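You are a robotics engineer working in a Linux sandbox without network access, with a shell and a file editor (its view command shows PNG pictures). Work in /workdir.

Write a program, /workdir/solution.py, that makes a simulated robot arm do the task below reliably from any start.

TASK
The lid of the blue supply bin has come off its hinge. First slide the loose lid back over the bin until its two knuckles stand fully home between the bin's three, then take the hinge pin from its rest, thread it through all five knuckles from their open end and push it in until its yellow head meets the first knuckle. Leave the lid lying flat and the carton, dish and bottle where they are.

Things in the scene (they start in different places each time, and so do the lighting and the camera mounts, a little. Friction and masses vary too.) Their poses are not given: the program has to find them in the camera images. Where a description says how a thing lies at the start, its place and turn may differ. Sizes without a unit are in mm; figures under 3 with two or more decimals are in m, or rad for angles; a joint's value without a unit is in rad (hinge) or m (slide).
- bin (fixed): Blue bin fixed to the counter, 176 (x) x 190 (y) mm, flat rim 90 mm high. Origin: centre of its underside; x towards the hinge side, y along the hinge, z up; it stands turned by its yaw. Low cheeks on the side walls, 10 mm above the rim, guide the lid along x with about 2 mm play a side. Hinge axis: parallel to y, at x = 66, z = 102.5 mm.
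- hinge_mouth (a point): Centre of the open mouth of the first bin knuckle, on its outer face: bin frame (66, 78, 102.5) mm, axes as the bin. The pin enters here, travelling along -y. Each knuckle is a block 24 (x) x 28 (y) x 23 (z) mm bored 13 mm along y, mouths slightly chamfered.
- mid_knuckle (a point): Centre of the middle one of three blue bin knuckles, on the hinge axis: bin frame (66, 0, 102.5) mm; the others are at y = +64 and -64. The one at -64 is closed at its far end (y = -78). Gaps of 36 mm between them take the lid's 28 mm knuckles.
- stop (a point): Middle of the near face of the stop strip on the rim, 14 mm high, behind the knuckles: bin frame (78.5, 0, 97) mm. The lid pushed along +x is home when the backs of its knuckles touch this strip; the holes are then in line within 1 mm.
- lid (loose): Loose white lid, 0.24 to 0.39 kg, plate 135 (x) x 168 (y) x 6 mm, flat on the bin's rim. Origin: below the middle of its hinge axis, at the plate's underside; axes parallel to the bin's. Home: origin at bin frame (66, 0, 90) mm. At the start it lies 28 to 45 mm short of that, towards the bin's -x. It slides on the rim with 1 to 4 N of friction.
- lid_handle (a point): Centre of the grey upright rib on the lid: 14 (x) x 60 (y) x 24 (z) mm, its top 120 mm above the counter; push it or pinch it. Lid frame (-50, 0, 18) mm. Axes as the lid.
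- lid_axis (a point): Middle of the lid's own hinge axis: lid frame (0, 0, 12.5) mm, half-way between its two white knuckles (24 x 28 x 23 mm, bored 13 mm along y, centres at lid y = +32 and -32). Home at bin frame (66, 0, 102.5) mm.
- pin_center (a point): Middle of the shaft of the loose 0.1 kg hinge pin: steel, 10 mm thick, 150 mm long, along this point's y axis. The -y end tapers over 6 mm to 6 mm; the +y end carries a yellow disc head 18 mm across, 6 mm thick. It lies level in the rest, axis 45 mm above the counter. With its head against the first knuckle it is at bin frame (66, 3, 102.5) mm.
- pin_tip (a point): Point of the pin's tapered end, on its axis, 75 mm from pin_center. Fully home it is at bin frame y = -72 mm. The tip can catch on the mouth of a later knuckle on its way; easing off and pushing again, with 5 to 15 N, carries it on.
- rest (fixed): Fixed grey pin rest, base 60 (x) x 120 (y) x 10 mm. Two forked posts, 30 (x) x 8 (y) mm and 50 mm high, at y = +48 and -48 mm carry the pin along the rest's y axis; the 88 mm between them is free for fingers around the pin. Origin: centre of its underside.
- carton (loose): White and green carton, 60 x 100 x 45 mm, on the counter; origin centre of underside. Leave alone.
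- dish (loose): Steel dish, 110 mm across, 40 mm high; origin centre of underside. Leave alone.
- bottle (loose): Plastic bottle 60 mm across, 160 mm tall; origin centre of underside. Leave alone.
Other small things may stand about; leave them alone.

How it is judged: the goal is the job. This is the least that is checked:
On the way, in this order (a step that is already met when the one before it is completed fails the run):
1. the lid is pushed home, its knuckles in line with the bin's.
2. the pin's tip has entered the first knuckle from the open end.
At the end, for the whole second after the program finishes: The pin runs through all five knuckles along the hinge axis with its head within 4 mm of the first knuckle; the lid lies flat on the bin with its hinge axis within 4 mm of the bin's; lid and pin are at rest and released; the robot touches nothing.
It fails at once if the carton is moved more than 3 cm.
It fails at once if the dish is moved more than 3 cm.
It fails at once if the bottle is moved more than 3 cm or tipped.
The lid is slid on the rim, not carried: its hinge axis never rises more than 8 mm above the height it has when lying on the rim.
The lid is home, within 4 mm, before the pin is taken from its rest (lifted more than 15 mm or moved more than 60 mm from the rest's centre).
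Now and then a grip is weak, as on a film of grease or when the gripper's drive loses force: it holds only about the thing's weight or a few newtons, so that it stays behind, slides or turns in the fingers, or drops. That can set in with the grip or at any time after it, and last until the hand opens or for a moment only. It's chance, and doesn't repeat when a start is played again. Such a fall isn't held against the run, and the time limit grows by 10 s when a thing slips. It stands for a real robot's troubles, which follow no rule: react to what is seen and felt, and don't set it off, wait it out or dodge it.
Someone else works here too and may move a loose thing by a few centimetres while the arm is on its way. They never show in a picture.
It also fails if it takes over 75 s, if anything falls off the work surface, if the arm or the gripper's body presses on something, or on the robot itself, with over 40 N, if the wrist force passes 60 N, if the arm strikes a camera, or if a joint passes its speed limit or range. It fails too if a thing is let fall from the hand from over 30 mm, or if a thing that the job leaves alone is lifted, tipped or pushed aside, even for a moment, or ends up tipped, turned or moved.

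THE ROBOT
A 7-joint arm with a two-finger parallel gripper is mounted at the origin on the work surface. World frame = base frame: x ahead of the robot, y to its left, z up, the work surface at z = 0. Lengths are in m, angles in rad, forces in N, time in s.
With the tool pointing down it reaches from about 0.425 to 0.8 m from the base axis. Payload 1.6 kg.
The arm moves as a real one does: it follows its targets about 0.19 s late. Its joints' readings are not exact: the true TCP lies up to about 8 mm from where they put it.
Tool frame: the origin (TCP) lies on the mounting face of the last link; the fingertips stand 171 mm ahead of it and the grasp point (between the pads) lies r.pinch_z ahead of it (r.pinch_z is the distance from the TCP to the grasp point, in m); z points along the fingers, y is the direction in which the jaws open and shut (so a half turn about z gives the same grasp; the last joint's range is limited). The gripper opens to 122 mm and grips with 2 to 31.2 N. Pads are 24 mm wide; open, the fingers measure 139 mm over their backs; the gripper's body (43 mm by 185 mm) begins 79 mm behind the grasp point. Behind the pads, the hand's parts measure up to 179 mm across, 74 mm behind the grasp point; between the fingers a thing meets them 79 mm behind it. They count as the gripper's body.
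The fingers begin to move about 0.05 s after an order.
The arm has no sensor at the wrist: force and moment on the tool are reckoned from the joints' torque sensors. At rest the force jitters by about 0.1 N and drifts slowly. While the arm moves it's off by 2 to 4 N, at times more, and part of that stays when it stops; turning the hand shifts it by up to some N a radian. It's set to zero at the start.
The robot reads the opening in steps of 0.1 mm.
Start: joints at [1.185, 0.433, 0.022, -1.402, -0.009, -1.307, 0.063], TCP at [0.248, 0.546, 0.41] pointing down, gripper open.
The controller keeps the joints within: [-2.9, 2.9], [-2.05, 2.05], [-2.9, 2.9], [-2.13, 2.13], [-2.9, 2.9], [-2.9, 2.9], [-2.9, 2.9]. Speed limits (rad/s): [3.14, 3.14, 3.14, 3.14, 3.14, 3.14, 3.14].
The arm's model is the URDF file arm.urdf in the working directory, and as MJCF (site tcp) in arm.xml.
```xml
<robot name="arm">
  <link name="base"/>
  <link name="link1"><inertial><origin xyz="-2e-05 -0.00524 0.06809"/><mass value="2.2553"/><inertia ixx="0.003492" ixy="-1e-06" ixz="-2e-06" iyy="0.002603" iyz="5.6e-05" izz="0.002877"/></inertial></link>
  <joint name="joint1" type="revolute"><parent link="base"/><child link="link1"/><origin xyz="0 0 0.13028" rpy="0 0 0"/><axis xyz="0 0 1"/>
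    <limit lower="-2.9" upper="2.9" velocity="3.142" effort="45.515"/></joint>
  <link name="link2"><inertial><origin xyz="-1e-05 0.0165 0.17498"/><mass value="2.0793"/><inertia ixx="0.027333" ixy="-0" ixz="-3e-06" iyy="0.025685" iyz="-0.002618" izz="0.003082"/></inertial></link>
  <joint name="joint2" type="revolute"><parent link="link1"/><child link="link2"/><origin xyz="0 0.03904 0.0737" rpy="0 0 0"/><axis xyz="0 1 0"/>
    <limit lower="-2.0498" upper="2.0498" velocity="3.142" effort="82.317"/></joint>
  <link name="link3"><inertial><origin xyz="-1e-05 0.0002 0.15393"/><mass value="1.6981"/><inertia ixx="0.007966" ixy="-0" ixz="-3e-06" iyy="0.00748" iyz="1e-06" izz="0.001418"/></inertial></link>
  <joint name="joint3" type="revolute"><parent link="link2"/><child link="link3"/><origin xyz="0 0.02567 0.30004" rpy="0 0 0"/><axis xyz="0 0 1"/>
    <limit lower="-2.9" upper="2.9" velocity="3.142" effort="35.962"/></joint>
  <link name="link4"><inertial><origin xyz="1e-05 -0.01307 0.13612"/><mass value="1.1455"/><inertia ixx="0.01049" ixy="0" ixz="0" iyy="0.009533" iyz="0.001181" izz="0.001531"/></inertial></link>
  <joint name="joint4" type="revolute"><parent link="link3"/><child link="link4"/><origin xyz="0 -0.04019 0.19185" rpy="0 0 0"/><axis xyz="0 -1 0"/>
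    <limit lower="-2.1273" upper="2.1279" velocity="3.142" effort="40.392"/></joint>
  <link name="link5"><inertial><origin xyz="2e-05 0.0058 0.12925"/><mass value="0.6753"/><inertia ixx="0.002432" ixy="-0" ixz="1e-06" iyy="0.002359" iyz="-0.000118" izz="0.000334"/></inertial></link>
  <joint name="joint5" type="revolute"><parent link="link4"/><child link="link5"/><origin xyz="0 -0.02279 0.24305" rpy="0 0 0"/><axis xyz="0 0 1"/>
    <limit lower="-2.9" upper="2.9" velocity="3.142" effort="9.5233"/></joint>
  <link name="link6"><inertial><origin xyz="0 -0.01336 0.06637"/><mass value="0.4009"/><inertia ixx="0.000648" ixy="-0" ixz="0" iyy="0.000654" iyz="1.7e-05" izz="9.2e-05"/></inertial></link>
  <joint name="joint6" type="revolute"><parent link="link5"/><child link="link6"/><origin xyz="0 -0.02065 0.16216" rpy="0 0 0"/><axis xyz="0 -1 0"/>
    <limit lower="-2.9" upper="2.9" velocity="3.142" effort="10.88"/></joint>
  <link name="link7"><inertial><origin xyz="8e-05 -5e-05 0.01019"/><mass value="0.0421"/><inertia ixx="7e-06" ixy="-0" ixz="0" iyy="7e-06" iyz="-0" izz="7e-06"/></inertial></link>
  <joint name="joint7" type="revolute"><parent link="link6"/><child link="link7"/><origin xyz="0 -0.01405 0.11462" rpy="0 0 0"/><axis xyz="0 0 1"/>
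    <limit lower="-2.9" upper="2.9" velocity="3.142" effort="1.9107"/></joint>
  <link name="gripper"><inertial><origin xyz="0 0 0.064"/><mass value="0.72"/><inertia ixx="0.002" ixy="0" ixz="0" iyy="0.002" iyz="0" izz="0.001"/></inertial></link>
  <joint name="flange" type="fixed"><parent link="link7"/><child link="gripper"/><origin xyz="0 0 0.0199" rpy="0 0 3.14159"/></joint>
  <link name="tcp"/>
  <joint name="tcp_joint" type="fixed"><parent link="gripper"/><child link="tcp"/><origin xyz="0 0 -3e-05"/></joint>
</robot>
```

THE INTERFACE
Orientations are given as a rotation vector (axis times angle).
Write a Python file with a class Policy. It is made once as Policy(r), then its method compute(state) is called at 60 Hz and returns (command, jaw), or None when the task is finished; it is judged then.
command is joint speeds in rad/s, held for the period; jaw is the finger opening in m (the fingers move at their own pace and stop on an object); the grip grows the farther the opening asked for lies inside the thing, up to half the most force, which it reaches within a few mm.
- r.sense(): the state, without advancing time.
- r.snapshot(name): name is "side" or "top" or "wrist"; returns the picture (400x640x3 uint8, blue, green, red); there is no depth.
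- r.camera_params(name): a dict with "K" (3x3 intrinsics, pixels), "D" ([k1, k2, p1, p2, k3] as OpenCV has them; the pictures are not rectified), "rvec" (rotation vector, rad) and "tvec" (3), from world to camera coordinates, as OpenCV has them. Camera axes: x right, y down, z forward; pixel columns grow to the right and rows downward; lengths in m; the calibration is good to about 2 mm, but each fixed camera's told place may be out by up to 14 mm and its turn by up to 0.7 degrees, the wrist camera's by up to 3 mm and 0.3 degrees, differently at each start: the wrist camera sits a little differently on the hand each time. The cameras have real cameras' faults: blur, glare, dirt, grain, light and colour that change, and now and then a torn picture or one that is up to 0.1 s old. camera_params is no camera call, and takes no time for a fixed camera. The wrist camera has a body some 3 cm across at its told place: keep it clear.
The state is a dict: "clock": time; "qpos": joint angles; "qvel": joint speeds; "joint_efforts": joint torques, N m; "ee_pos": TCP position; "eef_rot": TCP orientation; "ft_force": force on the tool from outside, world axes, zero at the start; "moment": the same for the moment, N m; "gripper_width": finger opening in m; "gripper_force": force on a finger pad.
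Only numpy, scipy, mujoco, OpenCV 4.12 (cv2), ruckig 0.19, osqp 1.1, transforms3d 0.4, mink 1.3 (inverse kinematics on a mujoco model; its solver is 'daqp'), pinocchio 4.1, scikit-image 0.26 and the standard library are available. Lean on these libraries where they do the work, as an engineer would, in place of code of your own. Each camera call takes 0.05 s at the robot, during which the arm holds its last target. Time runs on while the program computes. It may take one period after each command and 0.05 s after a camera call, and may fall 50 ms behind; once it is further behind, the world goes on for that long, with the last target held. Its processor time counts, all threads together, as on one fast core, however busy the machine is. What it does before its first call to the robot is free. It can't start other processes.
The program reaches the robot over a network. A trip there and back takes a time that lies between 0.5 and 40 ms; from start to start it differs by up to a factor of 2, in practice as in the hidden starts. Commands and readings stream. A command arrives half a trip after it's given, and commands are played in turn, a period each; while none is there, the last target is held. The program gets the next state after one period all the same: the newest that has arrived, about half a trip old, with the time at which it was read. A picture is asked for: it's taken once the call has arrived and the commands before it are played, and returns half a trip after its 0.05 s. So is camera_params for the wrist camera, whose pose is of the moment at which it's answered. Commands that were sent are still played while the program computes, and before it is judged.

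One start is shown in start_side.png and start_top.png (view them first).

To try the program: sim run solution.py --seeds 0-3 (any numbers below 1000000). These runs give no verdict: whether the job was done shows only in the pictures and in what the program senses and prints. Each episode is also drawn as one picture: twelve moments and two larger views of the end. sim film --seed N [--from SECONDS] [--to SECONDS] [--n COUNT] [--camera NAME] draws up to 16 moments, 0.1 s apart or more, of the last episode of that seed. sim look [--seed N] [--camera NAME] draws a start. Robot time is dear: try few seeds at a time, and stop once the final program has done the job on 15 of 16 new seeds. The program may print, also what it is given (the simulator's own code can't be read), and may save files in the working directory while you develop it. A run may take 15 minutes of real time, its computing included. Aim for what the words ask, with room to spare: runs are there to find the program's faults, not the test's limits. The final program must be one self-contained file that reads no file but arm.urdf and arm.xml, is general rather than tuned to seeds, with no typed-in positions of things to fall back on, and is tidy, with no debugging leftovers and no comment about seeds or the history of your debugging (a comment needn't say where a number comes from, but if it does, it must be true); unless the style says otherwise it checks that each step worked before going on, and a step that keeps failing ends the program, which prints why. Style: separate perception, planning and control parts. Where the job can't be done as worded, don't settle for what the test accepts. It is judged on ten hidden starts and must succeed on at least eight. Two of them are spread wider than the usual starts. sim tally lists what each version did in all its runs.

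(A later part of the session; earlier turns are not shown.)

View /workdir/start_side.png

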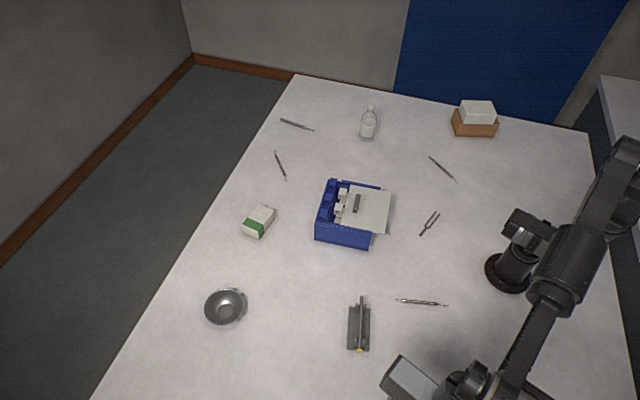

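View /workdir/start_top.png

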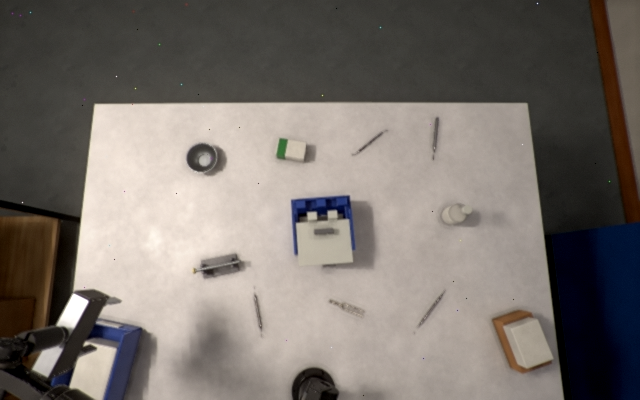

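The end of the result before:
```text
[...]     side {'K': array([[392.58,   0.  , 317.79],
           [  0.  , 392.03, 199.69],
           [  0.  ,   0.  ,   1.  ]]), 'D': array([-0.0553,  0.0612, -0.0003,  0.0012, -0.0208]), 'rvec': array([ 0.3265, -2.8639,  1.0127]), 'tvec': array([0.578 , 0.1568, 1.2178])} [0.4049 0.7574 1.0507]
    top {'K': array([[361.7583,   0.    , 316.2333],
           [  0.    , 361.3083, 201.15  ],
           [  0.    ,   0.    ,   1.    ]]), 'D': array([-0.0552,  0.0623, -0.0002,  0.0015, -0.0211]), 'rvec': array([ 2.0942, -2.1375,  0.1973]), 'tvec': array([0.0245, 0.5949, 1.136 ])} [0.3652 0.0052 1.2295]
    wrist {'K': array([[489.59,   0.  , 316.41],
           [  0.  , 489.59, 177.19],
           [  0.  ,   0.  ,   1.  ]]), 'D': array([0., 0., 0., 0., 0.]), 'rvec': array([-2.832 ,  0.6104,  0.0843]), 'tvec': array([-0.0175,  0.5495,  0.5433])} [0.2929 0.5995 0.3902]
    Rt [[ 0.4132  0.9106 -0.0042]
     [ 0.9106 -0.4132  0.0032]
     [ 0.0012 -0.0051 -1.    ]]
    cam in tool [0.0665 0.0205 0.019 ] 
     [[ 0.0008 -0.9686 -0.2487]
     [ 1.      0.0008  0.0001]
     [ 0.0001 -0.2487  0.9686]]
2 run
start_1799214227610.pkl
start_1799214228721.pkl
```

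```bash
cd /workdir; cat > dev/q.py <<'E'
import numpy as np, cv2, pickle, glob
from scipy.spatial.transform import Rotation as Rot
d=pickle.load(open(sorted(glob.glob('data/start_*'))[0],'rb'))
def bp(c,uv,z):
    p=d[c][0];R=Rot.from_rotvec(p['rvec']).as_matrix();C=-R.T@p['tvec']
    n=cv2.undistortPoints(np.array([[uv]],float),p['K'],p['D']).ravel();v=R.T@np.r_[n,1]
    return C+v*(z-C[2])/v[2]
for uv,z in [((292,200),.09),((350,195),.09),((355,250),.09),((324,231),.12),((195,270),.045),((243,261),.045),((202,158),.04),((457,213),.1),((95,104),0),((527,103),0)]: print(uv,bp('top',uv,z).round(3))
a=cv2.resize(d['top'][1][170:300,170:380],None,fx=5,fy=5,interpolation=cv2.INTER_CUBIC)
b=cv2.resize(d['side'][1][160:360,290:430],None,fx=3.25,fy=3.25,interpolation=cv2.INTER_CUBIC)
cv2.imwrite('dev/v.png',np.hstack([a,b]))
E
python3 dev/q.py
```

View /workdir/dev/v.png

```text
(292, 200) [0.594 0.09  0.09 ]
(350, 195) [ 0.607 -0.097  0.09 ]
(355, 250) [ 0.431 -0.106  0.09 ]
(324, 231) [ 0.489 -0.01   0.12 ]
(195, 270) [0.378 0.411 0.045]
(243, 261) [0.404 0.254 0.045]
(202, 158) [0.76  0.406 0.04 ]
(457, 213) [ 0.539 -0.433  0.1  ]
(95, 104) [0.996 0.835 0.   ]
(527, 103) [ 0.959 -0.77   0.   ]
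```

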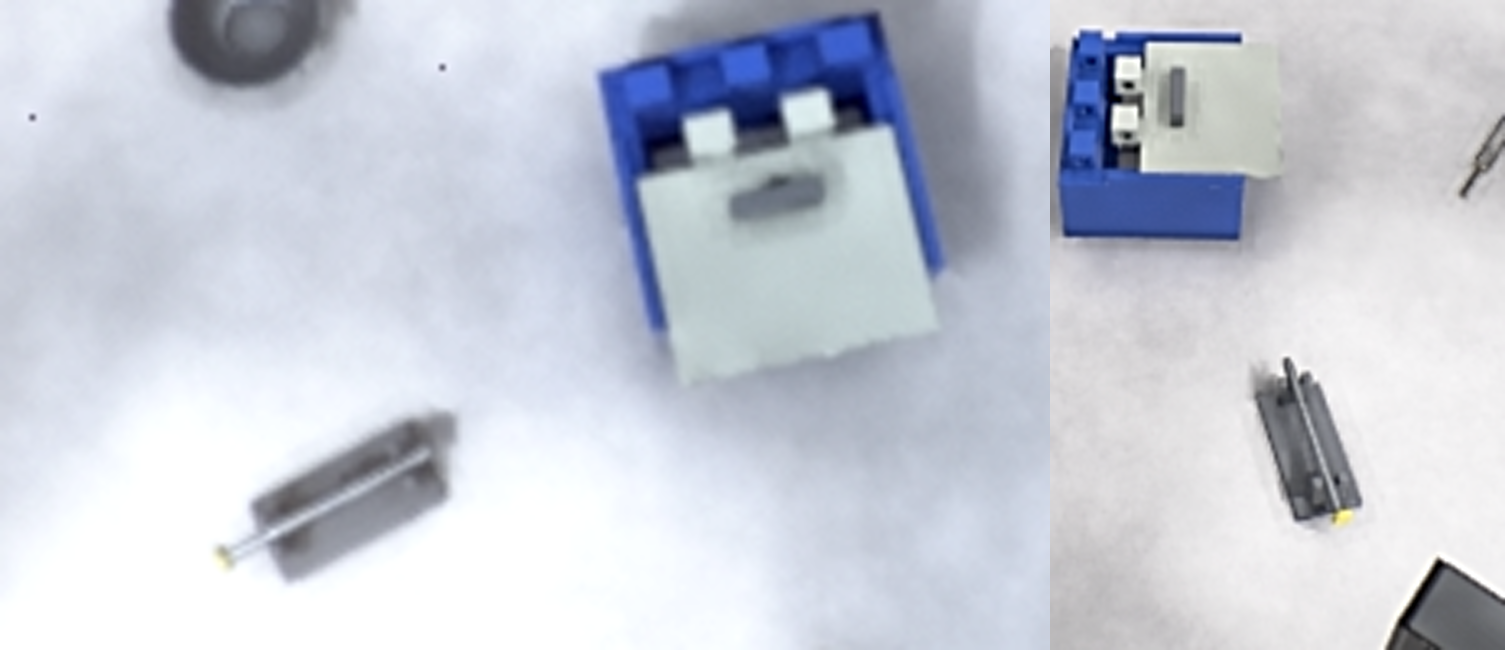

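```bash
cd /workdir; cat > dev/ctl.py <<'E'
import numpy as np, cv2, pickle, time, mujoco, mink
from ruckig import Ruckig, InputParameter, Trajectory
from scipy.spatial.transform import Rotation as Rot
np.set_printoptions(precision=4,suppress=True,linewidth=150)
DT=1/60
def down(yaw,tilt=0):
    c,s=np.cos(yaw),np.sin(yaw)
    return np.array([[c,s,0],[s,-c,0],[0,0,-1.]])@Rot.from_rotvec([0,tilt,0]).as_matrix()
class Arm:
    def __init__(s,r):
        s.m=mujoco.MjModel.from_xml_path('arm.xml'); s.cfg=mink.Configuration(s.m)
        s.task=mink.FrameTask('tcp','site',1.0,0.3); s.post=mink.PostureTask(s.m,cost=np.array([0,0,1e-2,0,0,0,0])+1e-5)
        s.lim=[mink.ConfigurationLimit(s.m,min_distance_from_limits=0.03),mink.VelocityLimit(s.m,{f'joint{i}':2.2 for i in range(1,8)})]
        s.r=r; s.st=r.sense(); s.cfg.update(s.st['qpos']); q=s.st['qpos'].copy(); q[2]=0; s.post.set_target(q)
        s.pz=r.pinch_z; s.R=Rot.from_rotvec(s.st['eef_rot']).as_matrix(); s.p=s.st['ee_pos']+s.R[:,2]*s.pz; s.jaw=0.122
    def meas(s):
        R=Rot.from_rotvec(s.st['eef_rot']).as_matrix(); return s.st['ee_pos']+R[:,2]*s.pz,R
    def step(s,p,R):
        s.p,s.R=p,R
        s.task.set_target(mink.SE3.from_rotation_and_translation(mink.SO3.from_matrix(R),p-R[:,2]*s.pz))
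        v=mink.solve_ik(s.cfg,[s.task,s.post],DT,'daqp',damping=1e-4,limits=s.lim); s.cfg.integrate_inplace(v,DT)
        return v,s.jaw
    def wait(s,t):
        for _ in range(round(t/DT)): yield s.step(s.p,s.R)
    def move(s,p,R=None,v=0.35,stop=None):
        p0,R0=s.p.copy(),s.R.copy(); R=R0 if R is None else R; p=np.array(p,float)
        w=Rot.from_matrix(R@R0.T).as_rotvec(); L=max(np.linalg.norm(p-p0),np.linalg.norm(w)*0.25,1e-6)
        i=InputParameter(1); i.current_position=[0]; i.target_position=[L]; i.max_velocity=[v]; i.max_acceleration=[0.8]; i.max_jerk=[6]
        T=Trajectory(1); Ruckig(1).calculate(i,T)
        for k in range(int(T.duration/DT)+1):
            u=T.at_time(min((k+1)*DT,T.duration))[0][0]/L
            yield s.step(p0+(p-p0)*u,Rot.from_rotvec(w*u).as_matrix()@R0)
            if stop and stop(): return
class Base:
    def __init__(s,r):
        s.r=r; s.a=Arm(r); s.g=s.run(); s.D={}; s.log=[]
    def compute(s,st):
        s.a.st=st; s.log.append(np.r_[st['clock'],s.a.p,s.a.meas()[0],st['ft_force'],st['moment'],st['gripper_width'],st['gripper_force'],s.a.cfg.q,st['qpos']])
        o=next(s.g,None)
        if o is None: s.D['log']=np.array(s.log); pickle.dump(s.D,open(s.out,'wb'))
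        return o
    def snap(s,n,c='wrist'):
        yield from s.a.wait(0.6)
        s.D[n]=(s.r.camera_params(c),s.r.snapshot(c),s.a.st); cv2.imwrite(f'data/{n}.png',s.D[n][1]); print(n,s.a.st['clock'],(s.a.meas()[0]-s.a.p)*1e3,s.a.st['ft_force'],s.a.st['qpos'])
E
cat >> dev/q.py <<'E'
print()
for uv,z in [((290,184.4),.1),((345,172.8),.1),((214.4,281.2),.045),((260,259),.045),((325,209.5),.12)]: print(uv,bp('top',uv,z).round(3))
E
python3 dev/q.py | tail -5
```

```text
(290, 184.4) [0.644 0.095 0.1  ]
(345, 172.8) [ 0.678 -0.083  0.1  ]
(214.4, 281.2) [0.341 0.347 0.045]
(260, 259) [0.41  0.199 0.045]
(325, 209.5) [ 0.556 -0.015  0.12 ]
```

```bash
cd /workdir; cat dev/ctl.py > dev/p1.py; cat >> dev/p1.py <<'E'
class Policy(Base):
    out='data/p1.pkl'
    def run(s):
        a=s.a; yaw=np.arctan2(.034,.178); ex=np.array([np.cos(yaw),np.sin(yaw),0]); ey=np.array([-ex[1],ex[0],0]); ez=np.array([0,0,1.])
        o=np.array([.661,.006,0])-.088*ex
        B=lambda x,y,z:o+x*ex+y*ey+z*ez
        H=np.array([.341,.347,.045]);T=np.array([.41,.199,.045]); py=np.arctan2(*(T-H)[[1,0]]); c=(H+T)/2
        yield from s.snap('f_open')
        yield from a.move(c+ez*.17,down(py)); yield from s.snap('pin_a')
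        yield from a.move(c+ez*.09); yield from s.snap('pin_b')
        a.jaw=0.04
        yield from a.move(c+ez*.04); yield from s.snap('pin_c')
        yield from a.move(c+ez*.2)
        a.jaw=0.122
        R=down(yaw-np.pi/2)
        yield from a.move(B(.03,.0,.27),R); yield from s.snap('bin_a')
        yield from a.move(B(.04,.02,.2),R); yield from s.snap('bin_b')
        yield from a.move(B(.066,.1,.17),R); yield from s.snap('bin_c')
        a.jaw=0.0
        yield from a.move(B(.066,.14,.14),down(yaw-np.pi/2,.5)); yield from s.snap('bin_d')
        yield from a.move(B(.0,.0,.2),down(yaw)); yield from s.snap('bin_e')
        yield from a.move(B(-.03,.0,.17),down(yaw,.4)); yield from s.snap('bin_f')
E
sim run dev/p1.py --seeds 0; cat > dev/mont.py <<'E'
import sys,cv2,numpy as np
ims=[cv2.imread(f) for f in sys.argv[2:]]; n=int(sys.argv[1])
while len(ims)%n: ims.append(ims[0]*0)
cv2.imwrite('dev/v.png',np.vstack([np.hstack(ims[i:i+n]) for i in range(0,len(ims),n)]))
E
python3 dev/mont.py 2 data/f_open.png data/pin_?.png; cp dev/v.png dev/v2.png;  python3 dev/mont.py 2 data/bin_?.png
```

View /workdir/dev/v.png

View /workdir/dev/v2.png

```text
seed 0: ran (19.47 s)
  peaks (forces smoothed over 0.04 s; joint_speed as a share of its limit): {'wrist_N': 1.2, 'joint_speed': 0.67}
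  printed:
    f_open 0.6 [ 1.5525 -1.4389  2.6947] [-0.8616 -0.656  -0.823 ] [ 1.2021  0.4331 -0.0032 -1.3975  0.0019 -1.3069  0.054 ]
    pin_a 3.475 [ 0.8353 -1.2565  0.4068] [  3.2327 -15.0668  -0.2619] [ 0.7018  0.2015 -0.0035 -1.82   -0.0033 -1.1203  1.8331]
    pin_b 4.9333 [ 0.8411 -1.8406  0.5017] [  3.2156 -15.8909   0.1788] [ 0.7007  0.2906 -0.0033 -1.9319 -0.0037 -0.9204  1.833 ]
    pin_c 6.275 [ 0.7994 -1.7459  0.4983] [  3.9711 -15.7003  -0.0052] [ 0.7014  0.3627 -0.0039 -1.9862 -0.0038 -0.7939  1.833 ]
    bin_a 9.6167 [-0.6848 -0.9982  0.5022] [  0.6411 -17.4861   0.1788] [ 0.0496  0.4344 -0.0037 -1.3497 -0.0032 -1.359   1.4274]
    bin_b 11.05 [-0.2837 -2.7899  0.6859] [  1.7794 -16.2613   0.8578] [ 0.0818  0.4879 -0.0036 -1.4459 -0.0039 -1.2085  1.4619]
    bin_c 12.5333 [-0.1896 -2.2022  0.5406] [  1.5936 -16.8432  -0.8107] [ 0.2138  0.546  -0.0036 -1.4305 -0.0037 -1.1664  1.5931]
    bin_d 14.15 [ 0.7553 -2.4106  1.6011] [  1.7484 -15.8509   4.6166] [ 0.4875  0.6435 -0.0045 -1.4814 -0.5129 -1.2221  2.0954]
    bin_e 16.5667 [-0.6831 -2.9601  0.2486] [ 4.8374 -3.9531 -0.7898] [ 0.0392  0.4205 -0.0036 -1.5532 -0.004  -1.1692 -0.1519]
    bin_f 18.1 [-0.6183 -2.1304  0.0442] [ 5.7811 -4.173   2.1725] [-0.0096  0.2228 -0.0052 -1.9771  0.1445 -0.556  -0.3124]
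seed 0 drawn, picture: /workdir/pics/film_3_0.png
1 run
```

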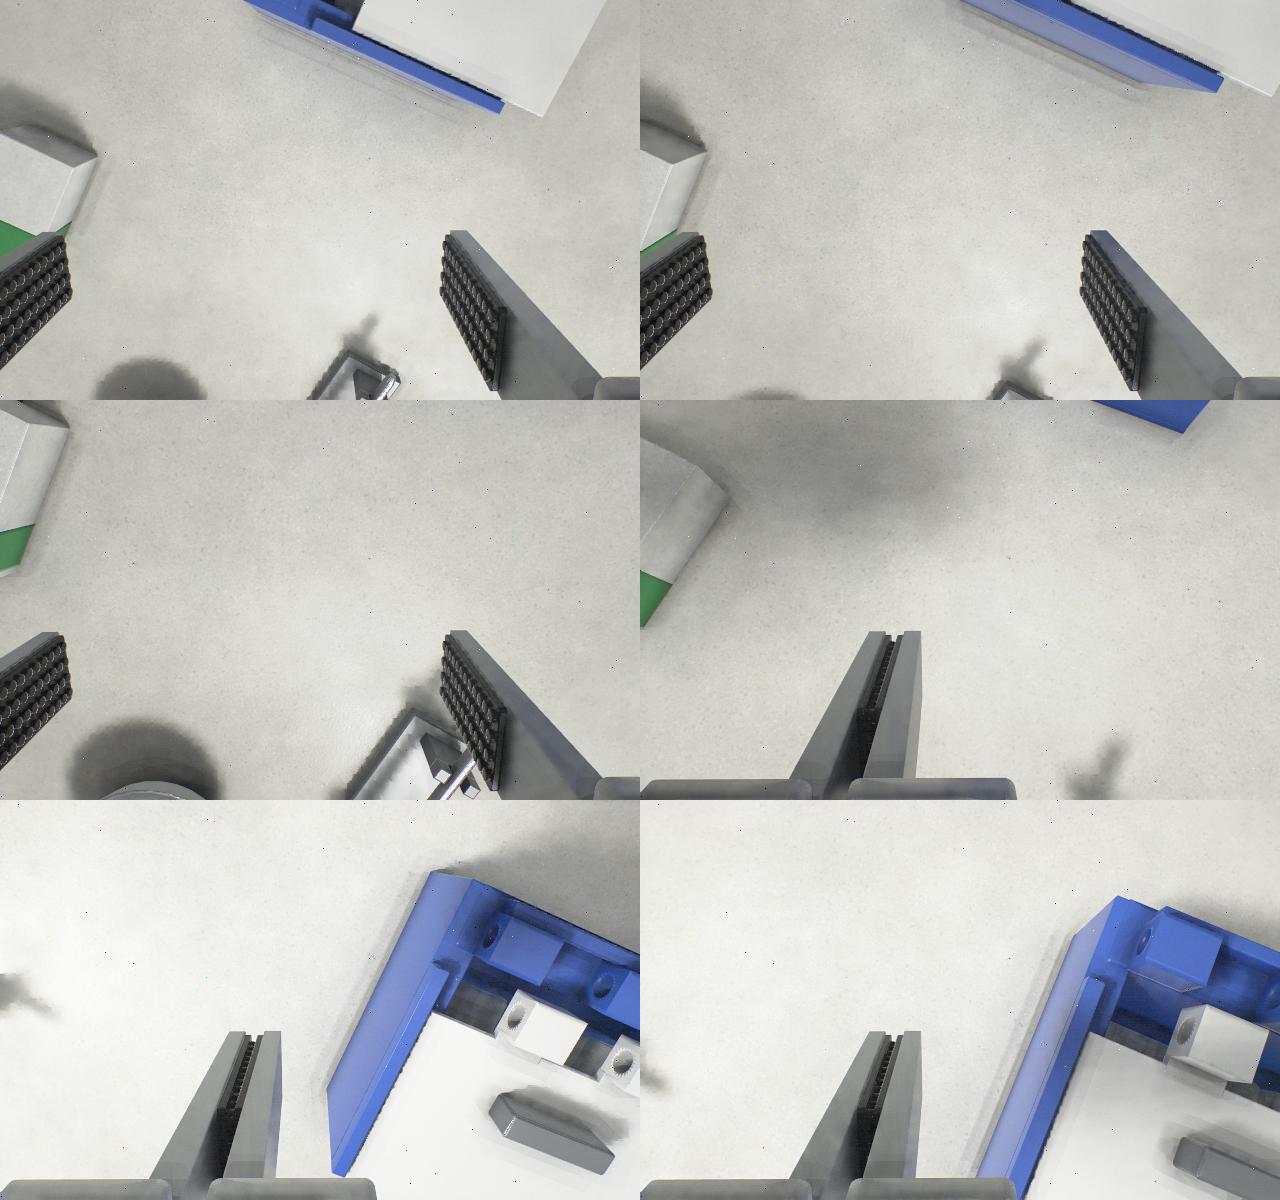

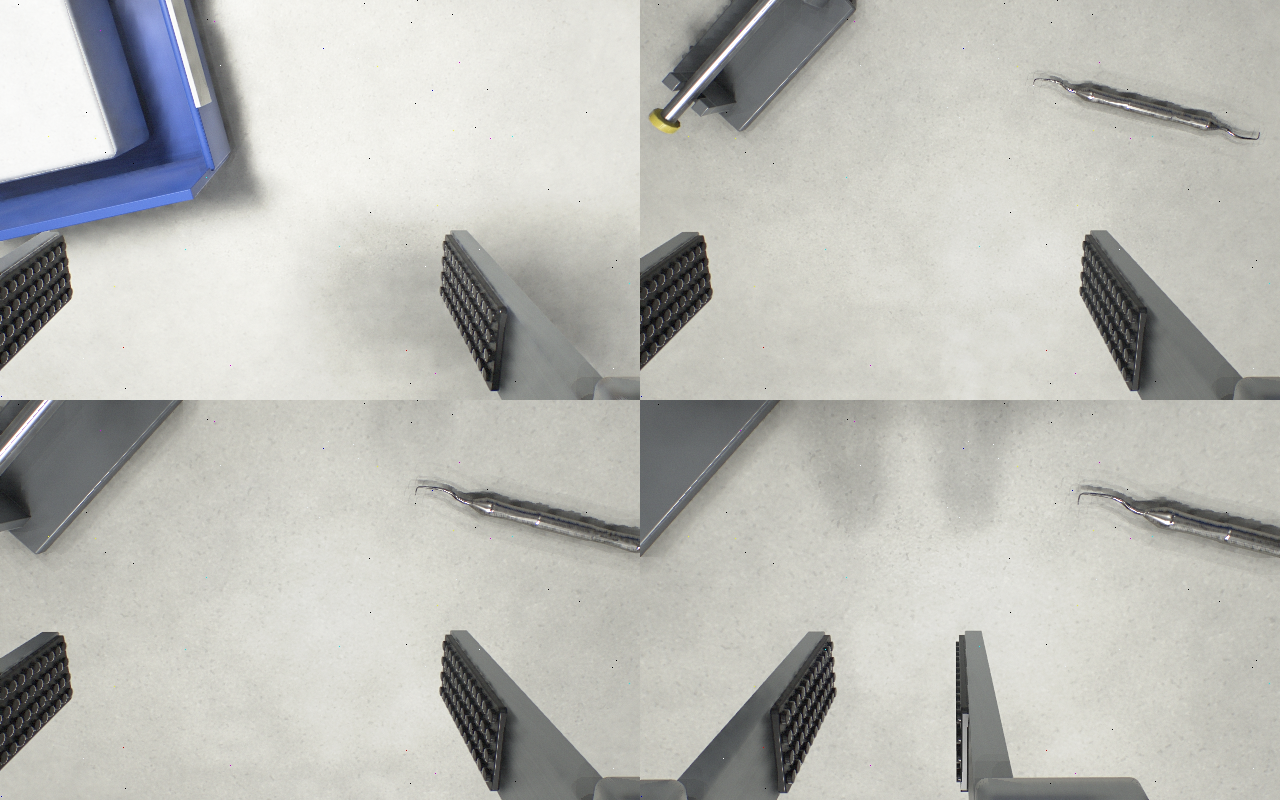

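```bash
cd /workdir; cp data/p1.pkl data/p1_s0.pkl; sim run dev/p1.py --seeds 1; python3 dev/mont.py 2 data/f_open.png data/pin_?.png; cp dev/v.png dev/v2.png;  python3 dev/mont.py 2 data/bin_?.png
```

View /workdir/dev/v.png

View /workdir/dev/v2.png

```text
seed 1: ran (19.43 s)
  peaks (forces smoothed over 0.04 s; joint_speed as a share of its limit): {'wrist_N': 1.2, 'joint_speed': 0.67}
  printed:
    f_open 0.6 [ 1.5544 -1.4415  2.6975] [-0.3637  0.8566 -0.6727] [ 1.202   0.4331 -0.0032 -1.3975  0.0019 -1.3069  0.054 ]
    pin_a 3.4667 [ 0.8344 -1.2533  0.4126] [-10.3648   7.1292   0.2979] [ 0.7018  0.2014 -0.0035 -1.82   -0.0033 -1.1203  1.8331]
    pin_b 4.9167 [ 0.8333 -1.8339  0.5037] [-10.1714   5.7835   0.5994] [ 0.7007  0.2906 -0.0033 -1.9319 -0.0037 -0.9204  1.833 ]
    pin_c 6.25 [ 0.9242 -1.9323  0.5029] [-10.5871   5.7004   1.5818] [ 0.7011  0.3627 -0.004  -1.9862 -0.0038 -0.7939  1.833 ]
    bin_a 9.5833 [-0.687  -1.0126  0.5069] [-9.5942  7.5518  0.6902] [ 0.0496  0.4344 -0.0037 -1.3497 -0.0032 -1.359   1.4274]
    bin_b 11.0167 [-0.2835 -2.7974  0.6891] [-7.8028  8.1059  0.9141] [ 0.0817  0.4879 -0.0036 -1.4459 -0.0039 -1.2085  1.4619]
    bin_c 12.5 [-0.1896 -2.2005  0.5413] [-9.4455  6.2877  0.5744] [ 0.2138  0.546  -0.0036 -1.4305 -0.0037 -1.1664  1.5931]
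    bin_d 14.1167 [ 0.7558 -2.4091  1.601 ] [-8.4702  9.9397 -2.0115] [ 0.4875  0.6435 -0.0045 -1.4814 -0.5129 -1.2221  2.0954]
    bin_e 16.5333 [-0.6843 -2.9606  0.2502] [-7.0158 -0.3059 -0.1756] [ 0.0392  0.4205 -0.0036 -1.5532 -0.004  -1.1692 -0.1519]
    bin_f 18.0667 [-0.6164 -2.1261  0.0463] [-6.5467  1.2985 -1.4975] [-0.0096  0.2228 -0.0052 -1.9771  0.1445 -0.556  -0.3124]
seed 1 drawn, picture: /workdir/pics/film_4_1.png
1 run
```

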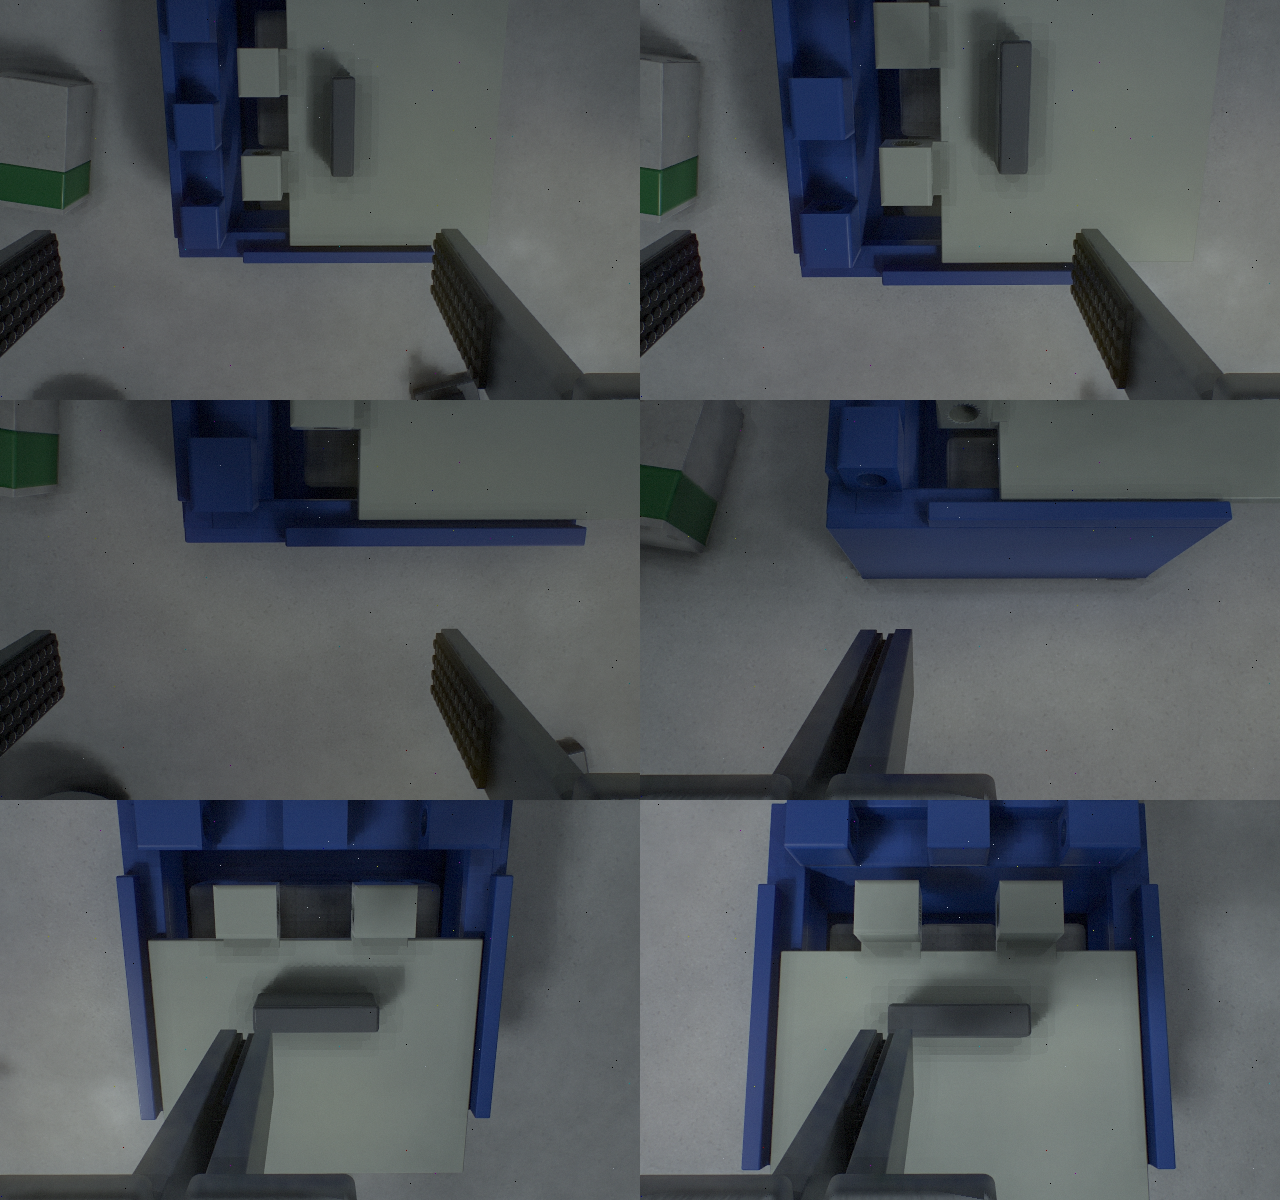

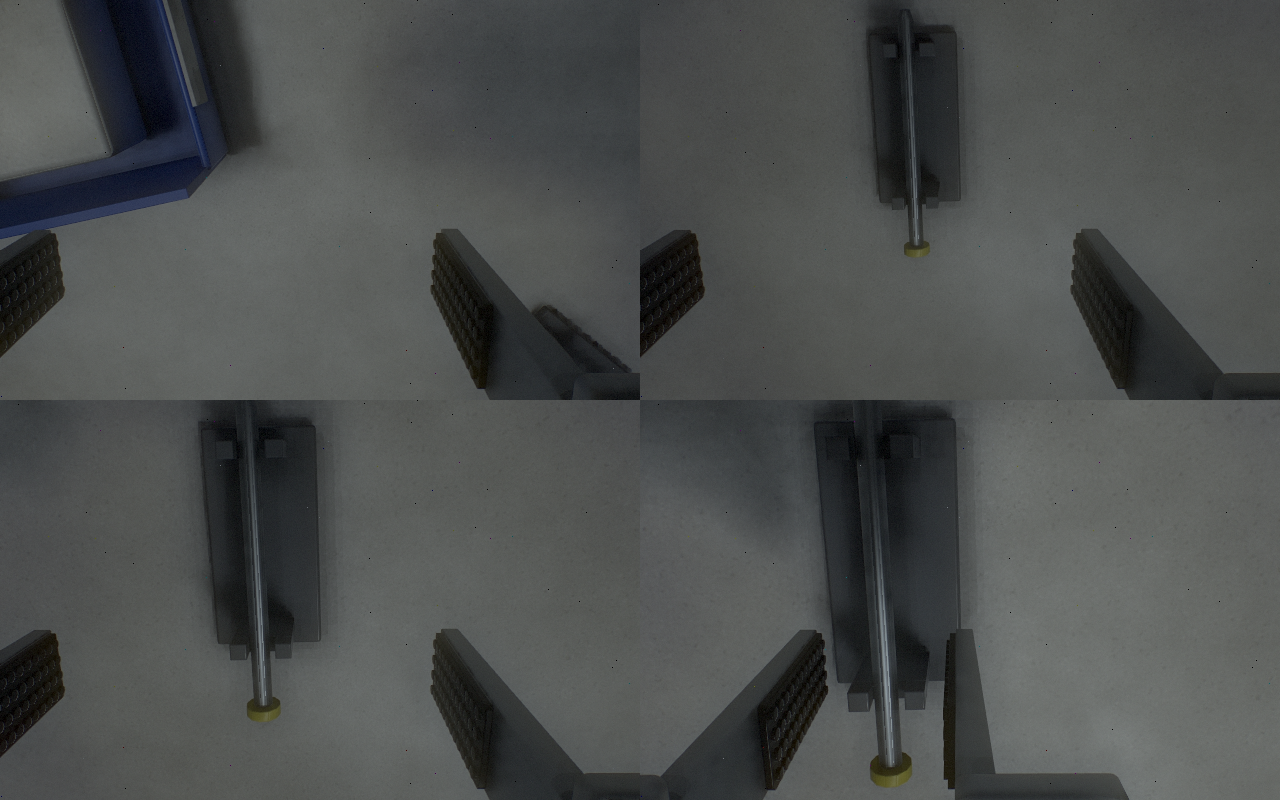

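```bash
cd /workdir; cat > dev/plot.py <<'E'
import numpy as np, cv2
def plot(t,panels,out='dev/v.png',W=1400,H=230):
    ims=[];cols=[(0,0,220),(0,160,0),(220,0,0),(0,160,200),(200,0,200),(160,160,0),(0,0,0)]
    for name,Y in panels:
        Y=np.array(Y).reshape(len(t),-1); im=np.full((H,W,3),255,np.uint8); lo,hi=Y.min(),Y.max()+1e-9
        X=lambda x:50+(x-t[0])/(t[-1]-t[0])*(W-60); Yp=lambda y:H-15-(y-lo)/(hi-lo)*(H-30)
        for y in np.linspace(lo,hi,5): cv2.line(im,(50,int(Yp(y))),(W,int(Yp(y))),(220,)*3); cv2.putText(im,'%.1f'%y,(0,int(Yp(y))),0,.4,(0,0,0))
        for x in np.arange(np.ceil(t[0]),t[-1],1 if t[-1]-t[0]<35 else 2): cv2.line(im,(int(X(x)),0),(int(X(x)),H),(230,)*3); cv2.putText(im,'%d'%x,(int(X(x)),H-2),0,.4,(0,0,0))
        for k in range(Y.shape[1]): cv2.polylines(im,[np.c_[X(t),Yp(Y[:,k])].astype(np.int32)],False,cols[k],1,cv2.LINE_AA)
        cv2.putText(im,name,(60,12),0,.5,(0,0,0)); ims.append(im)
    cv2.imwrite(out,np.vstack(ims))
E
cat > dev/q.py <<'E'
import pickle,numpy as np,sys; sys.path.insert(0,'dev'); from plot import plot
D=pickle.load(open('data/p1.pkl','rb'));L=D['log'];t=L[:,0]
qc=L[:,15:22];q=L[:,22:29]
ql=np.array([np.interp(t-.21,t,qc[:,i]) for i in range(7)]).T
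plot(t,[('qerr mrad',np.clip((q-qc)*1e3,-8,8)),('qerr lagged',np.clip((q-ql)*1e3,-18,18)),('perr',np.clip((L[:,4:7]-L[:,1:4])*1e3,-8,8)),('F',L[:,7:10]),('w',L[:,13]*1e3)])
for n in ['bin_a','bin_d','bin_e','bin_f']: pass
import cv2
g=lambda n:np.clip((D[n][1]/255.)**.8*2.0*255,0,255).astype(np.uint8)
cv2.imwrite('dev/v2.png',np.vstack([cv2.resize(g('bin_b')[:300,100:600],None,fx=2.6,fy=2.6,interpolation=cv2.INTER_CUBIC),cv2.resize(g('bin_d')[:200,120:620],None,fx=2.6,fy=2.6,interpolation=cv2.INTER_CUBIC)]))
E
python3 dev/q.py
```

View /workdir/dev/v.png

View /workdir/dev/v2.png

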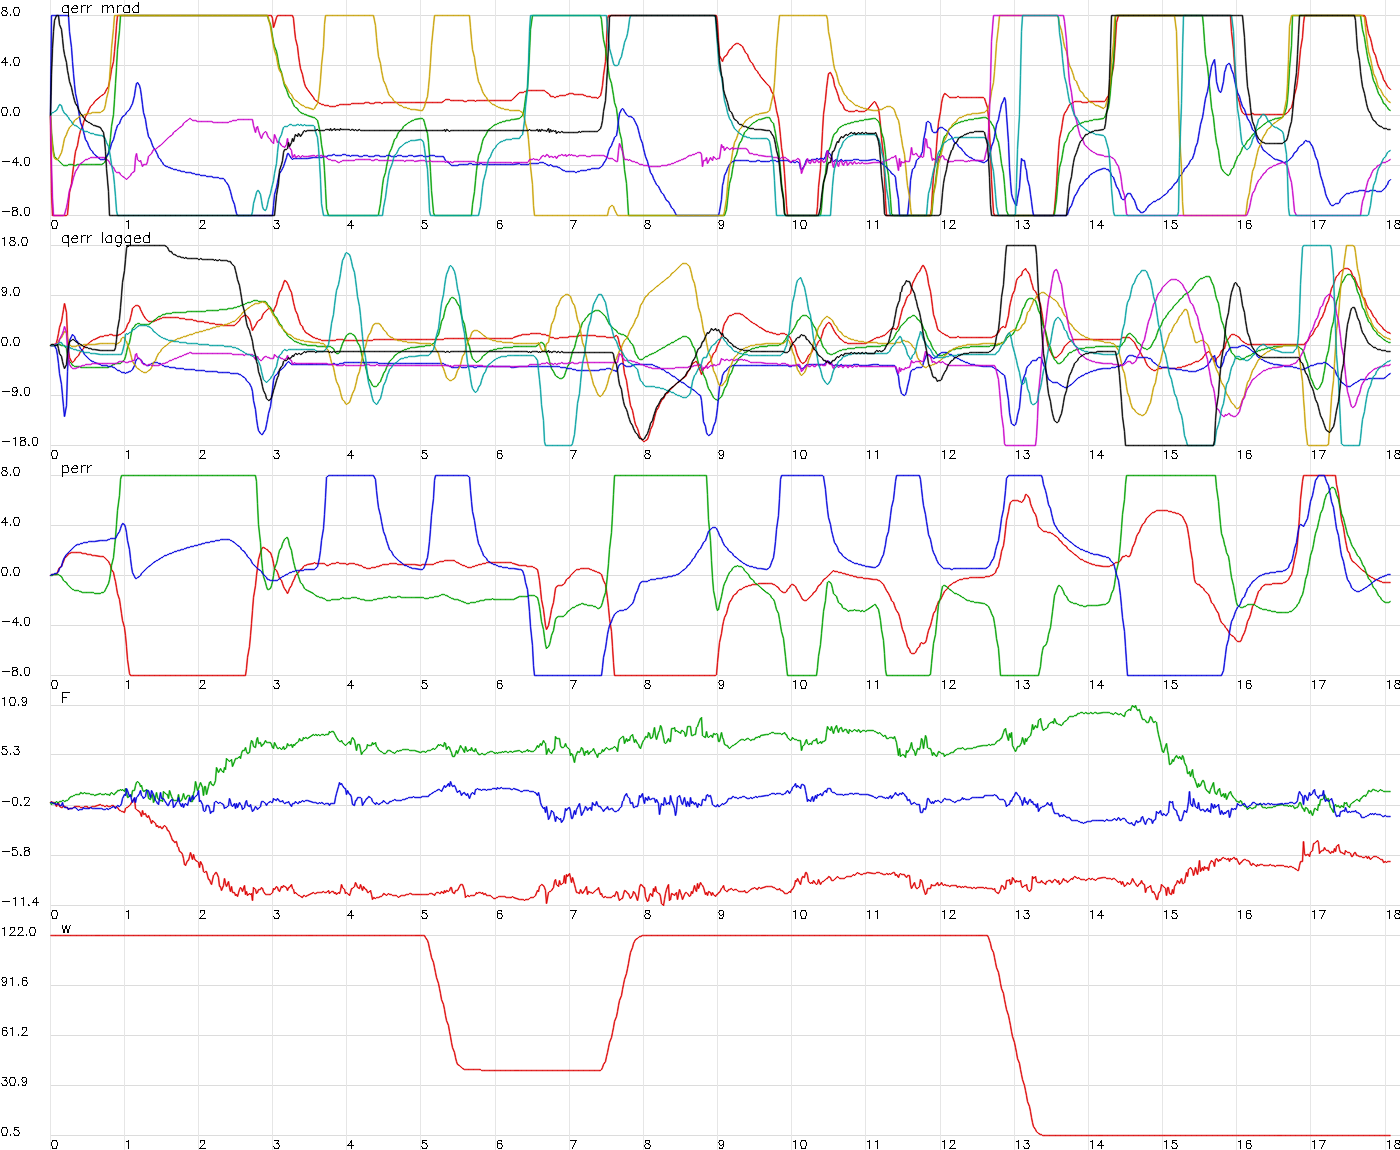

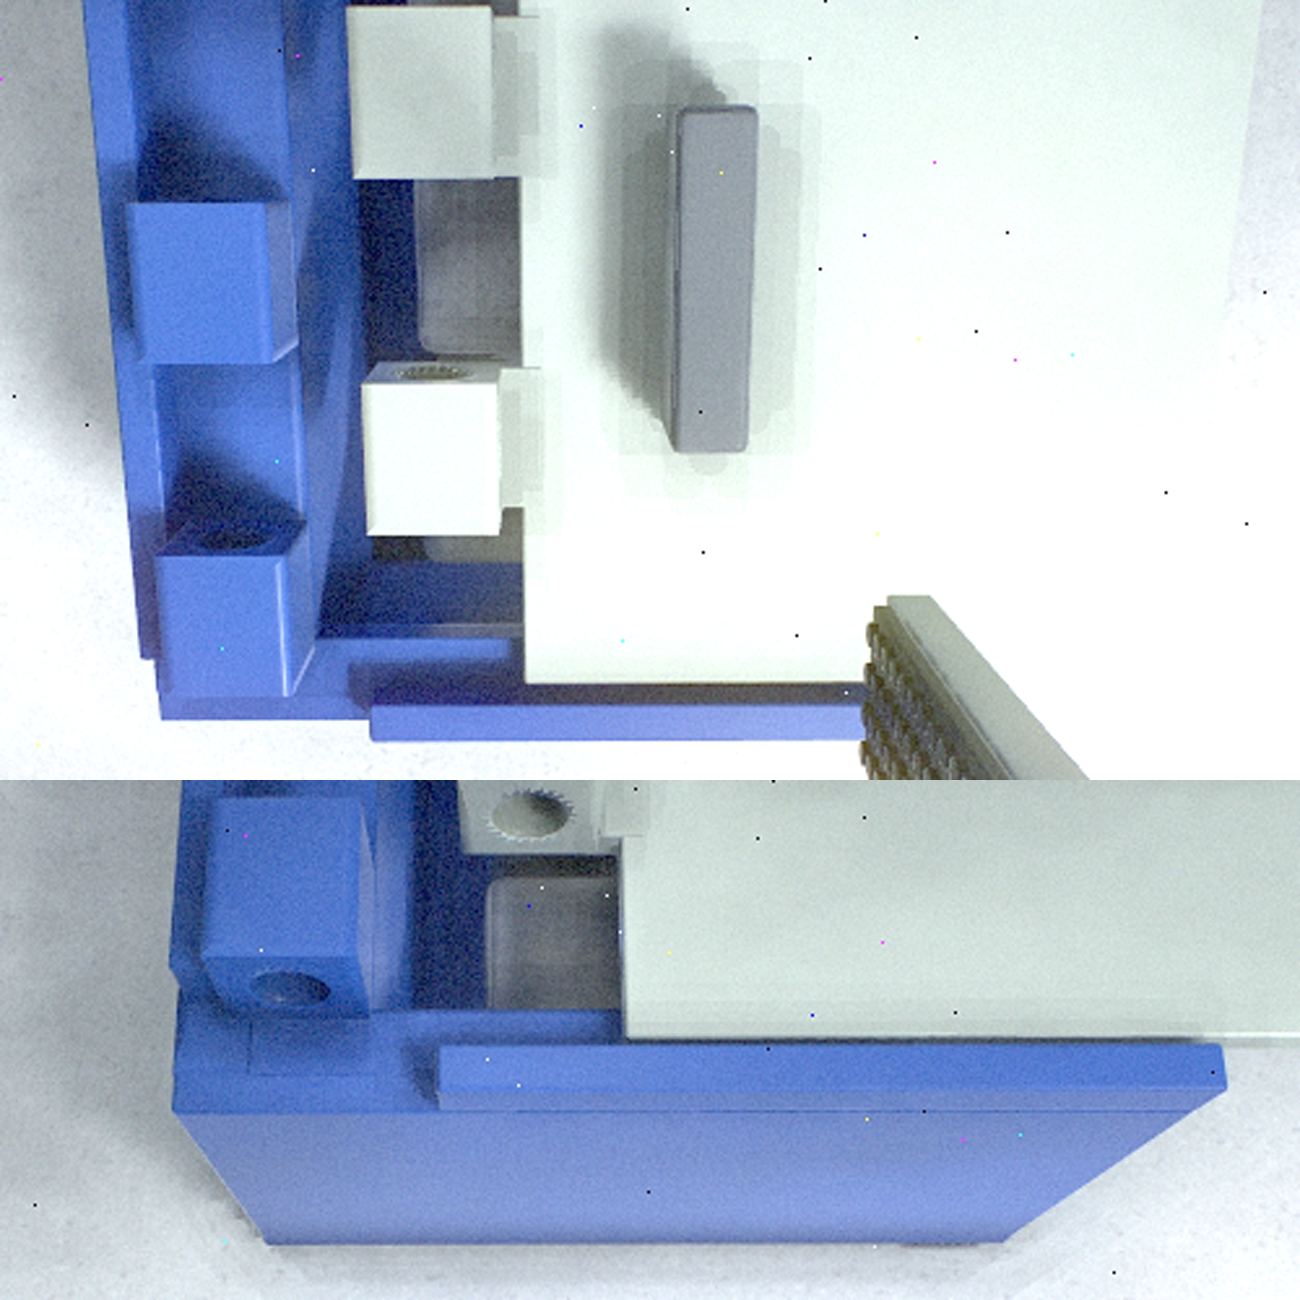

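```bash
cd /workdir; cat > dev/q.py <<'E'
import pickle,numpy as np,cv2
from scipy.spatial.transform import Rotation as Rot
np.set_printoptions(precision=1,suppress=True)
D=pickle.load(open('data/p1.pkl','rb'))
K=D['bin_b'][0]['K']
def pose(P,uv):
    ok,r,t=cv2.solvePnP(np.array(P,float),np.array(uv,float),K,None,flags=cv2.SOLVEPNP_SQPNP); r,t=cv2.solvePnPRefineLM(np.array(P,float),np.array(uv,float),K,None,r,t)
    print('res',(cv2.projectPoints(np.array(P,float),r,t,K,None)[0][:,0]-uv).ravel()); R=cv2.Rodrigues(r)[0]; C=-R.T@t.ravel(); print('C',C); return R,C
def bp(RC,uv,z,ax=2):
    R,C=RC; v=R.T@np.linalg.solve(K,np.r_[uv,1]); return C+v*(z-C[ax])/v[ax]
b=lambda x,y:((x+.5)/2.6-.5+100,(y+.5)/2.6-.5); d=lambda x,y:((x+.5)/2.6-.5+120,(y-780+.5)/2.6-.5)
RC=pose([(88,95,90),(88,95,0),(-88,95,0),(78,78,114),(54,78,114),(78,50,114),(54,50,114),(66,78,102.5)],[d(173,1112),d(267,1244),d(1005,1241),d(203,956),d(357,956),d(216,798),d(360,798),d(291,988)])
for n,p,z in [('cheek',d(440,1046),100),('cheek',d(440,1090),100),('cheekrear',d(1220,1045),100),('cheekrear',d(1227,1089),100),('strip',d(169,966),104),('plate',d(627,1034),96)]: print(n,bp(RC,p,z))
RC=pose([(88,95,90),(78,78,114),(54,78,114),(78,50,114),(54,50,114),(78,14,114),(54,14,114),(78,-14,114),(54,-14,114)],[b(161,719),b(166,696),b(286,696),b(156,556),b(281,556),b(138,363),b(271,363),b(127,203),b(265,203)])
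for n,p,z in [('cheek',b(371,705),100),('cheek',b(371,741),100),('strip',b(141,659),104),('strip',b(84,0),104),('plate',b(526,682),96),('plate',b(521,180),96),('rear',b(1258,0),96),('rear',b(1225,300),96),('kn',b(362,384),114),('kn',b(498,384),114),('kn',b(368,535),114),('kn',b(347,7),114),('rib',b(678,110),120),('rib',b(748,452),120),('wall',b(400,638),90)]: print(n,bp(RC,p,z))
g=lambda n:np.clip((D[n][1]/255.)**.8*2.0*255,0,255).astype(np.uint8)
D0=pickle.load(open('data/p1_s0.pkl','rb'))
cv2.imwrite('dev/v.png',np.vstack([cv2.resize(x,None,fx=3.5,fy=3.5,interpolation=cv2.INTER_CUBIC) for x in [g('pin_c')[215:400,0:420],D0['pin_c'][1][215:400,0:420]]]))
E
python3 dev/q.py
```

View /workdir/dev/v.png

```text
res [-0.4  0.2  0.8 -0.1 -0.5  0.2  0.1 -0.  -0.  -0.2 -1.1  0.   0.6 -0.1
  0.5  0.1]
C [ 30.1 171.4 295.2]
cheek [ 41.7  87.2 100. ]
cheek [ 41.6  95.  100. ]
cheekrear [-87.   87.5 100. ]
cheekrear [-87.1  95.2 100. ]
strip [ 86.2  74.7 104. ]
plate [10.4 83.4 96. ]
res [ 0.2  0.4 -0.7 -0.7  1.1  0.2 -1.  -0.6  0.3  0.2  0.3 -0.2  0.4  0.4
 -0.1 -0.  -0.4  0.3]
C [ -5.3 -24.4 336.3]
cheek [ 41.1  85.9 100. ]
cheek [ 41.3  93.9 100. ]
strip [ 85.8  75.2 104. ]
strip [ 86.6 -48.3 104. ]
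plate [ 9.9 82.1 96. ]
plate [ 10.7 -17.8  96. ]
rear [-118.9  -49.5   96. ]
rear [-120.     3.1   96. ]
kn [ 38.   17.4 114. ]
kn [ 13.7  17.1 114. ]
kn [ 37.8  45.6 114. ]
kn [ 38.4 -46.2 114. ]
rib [-16.7 -29.8 120. ]
rib [-30.4  27.5 120. ]
wall [36.5 75.4 90. ]
```

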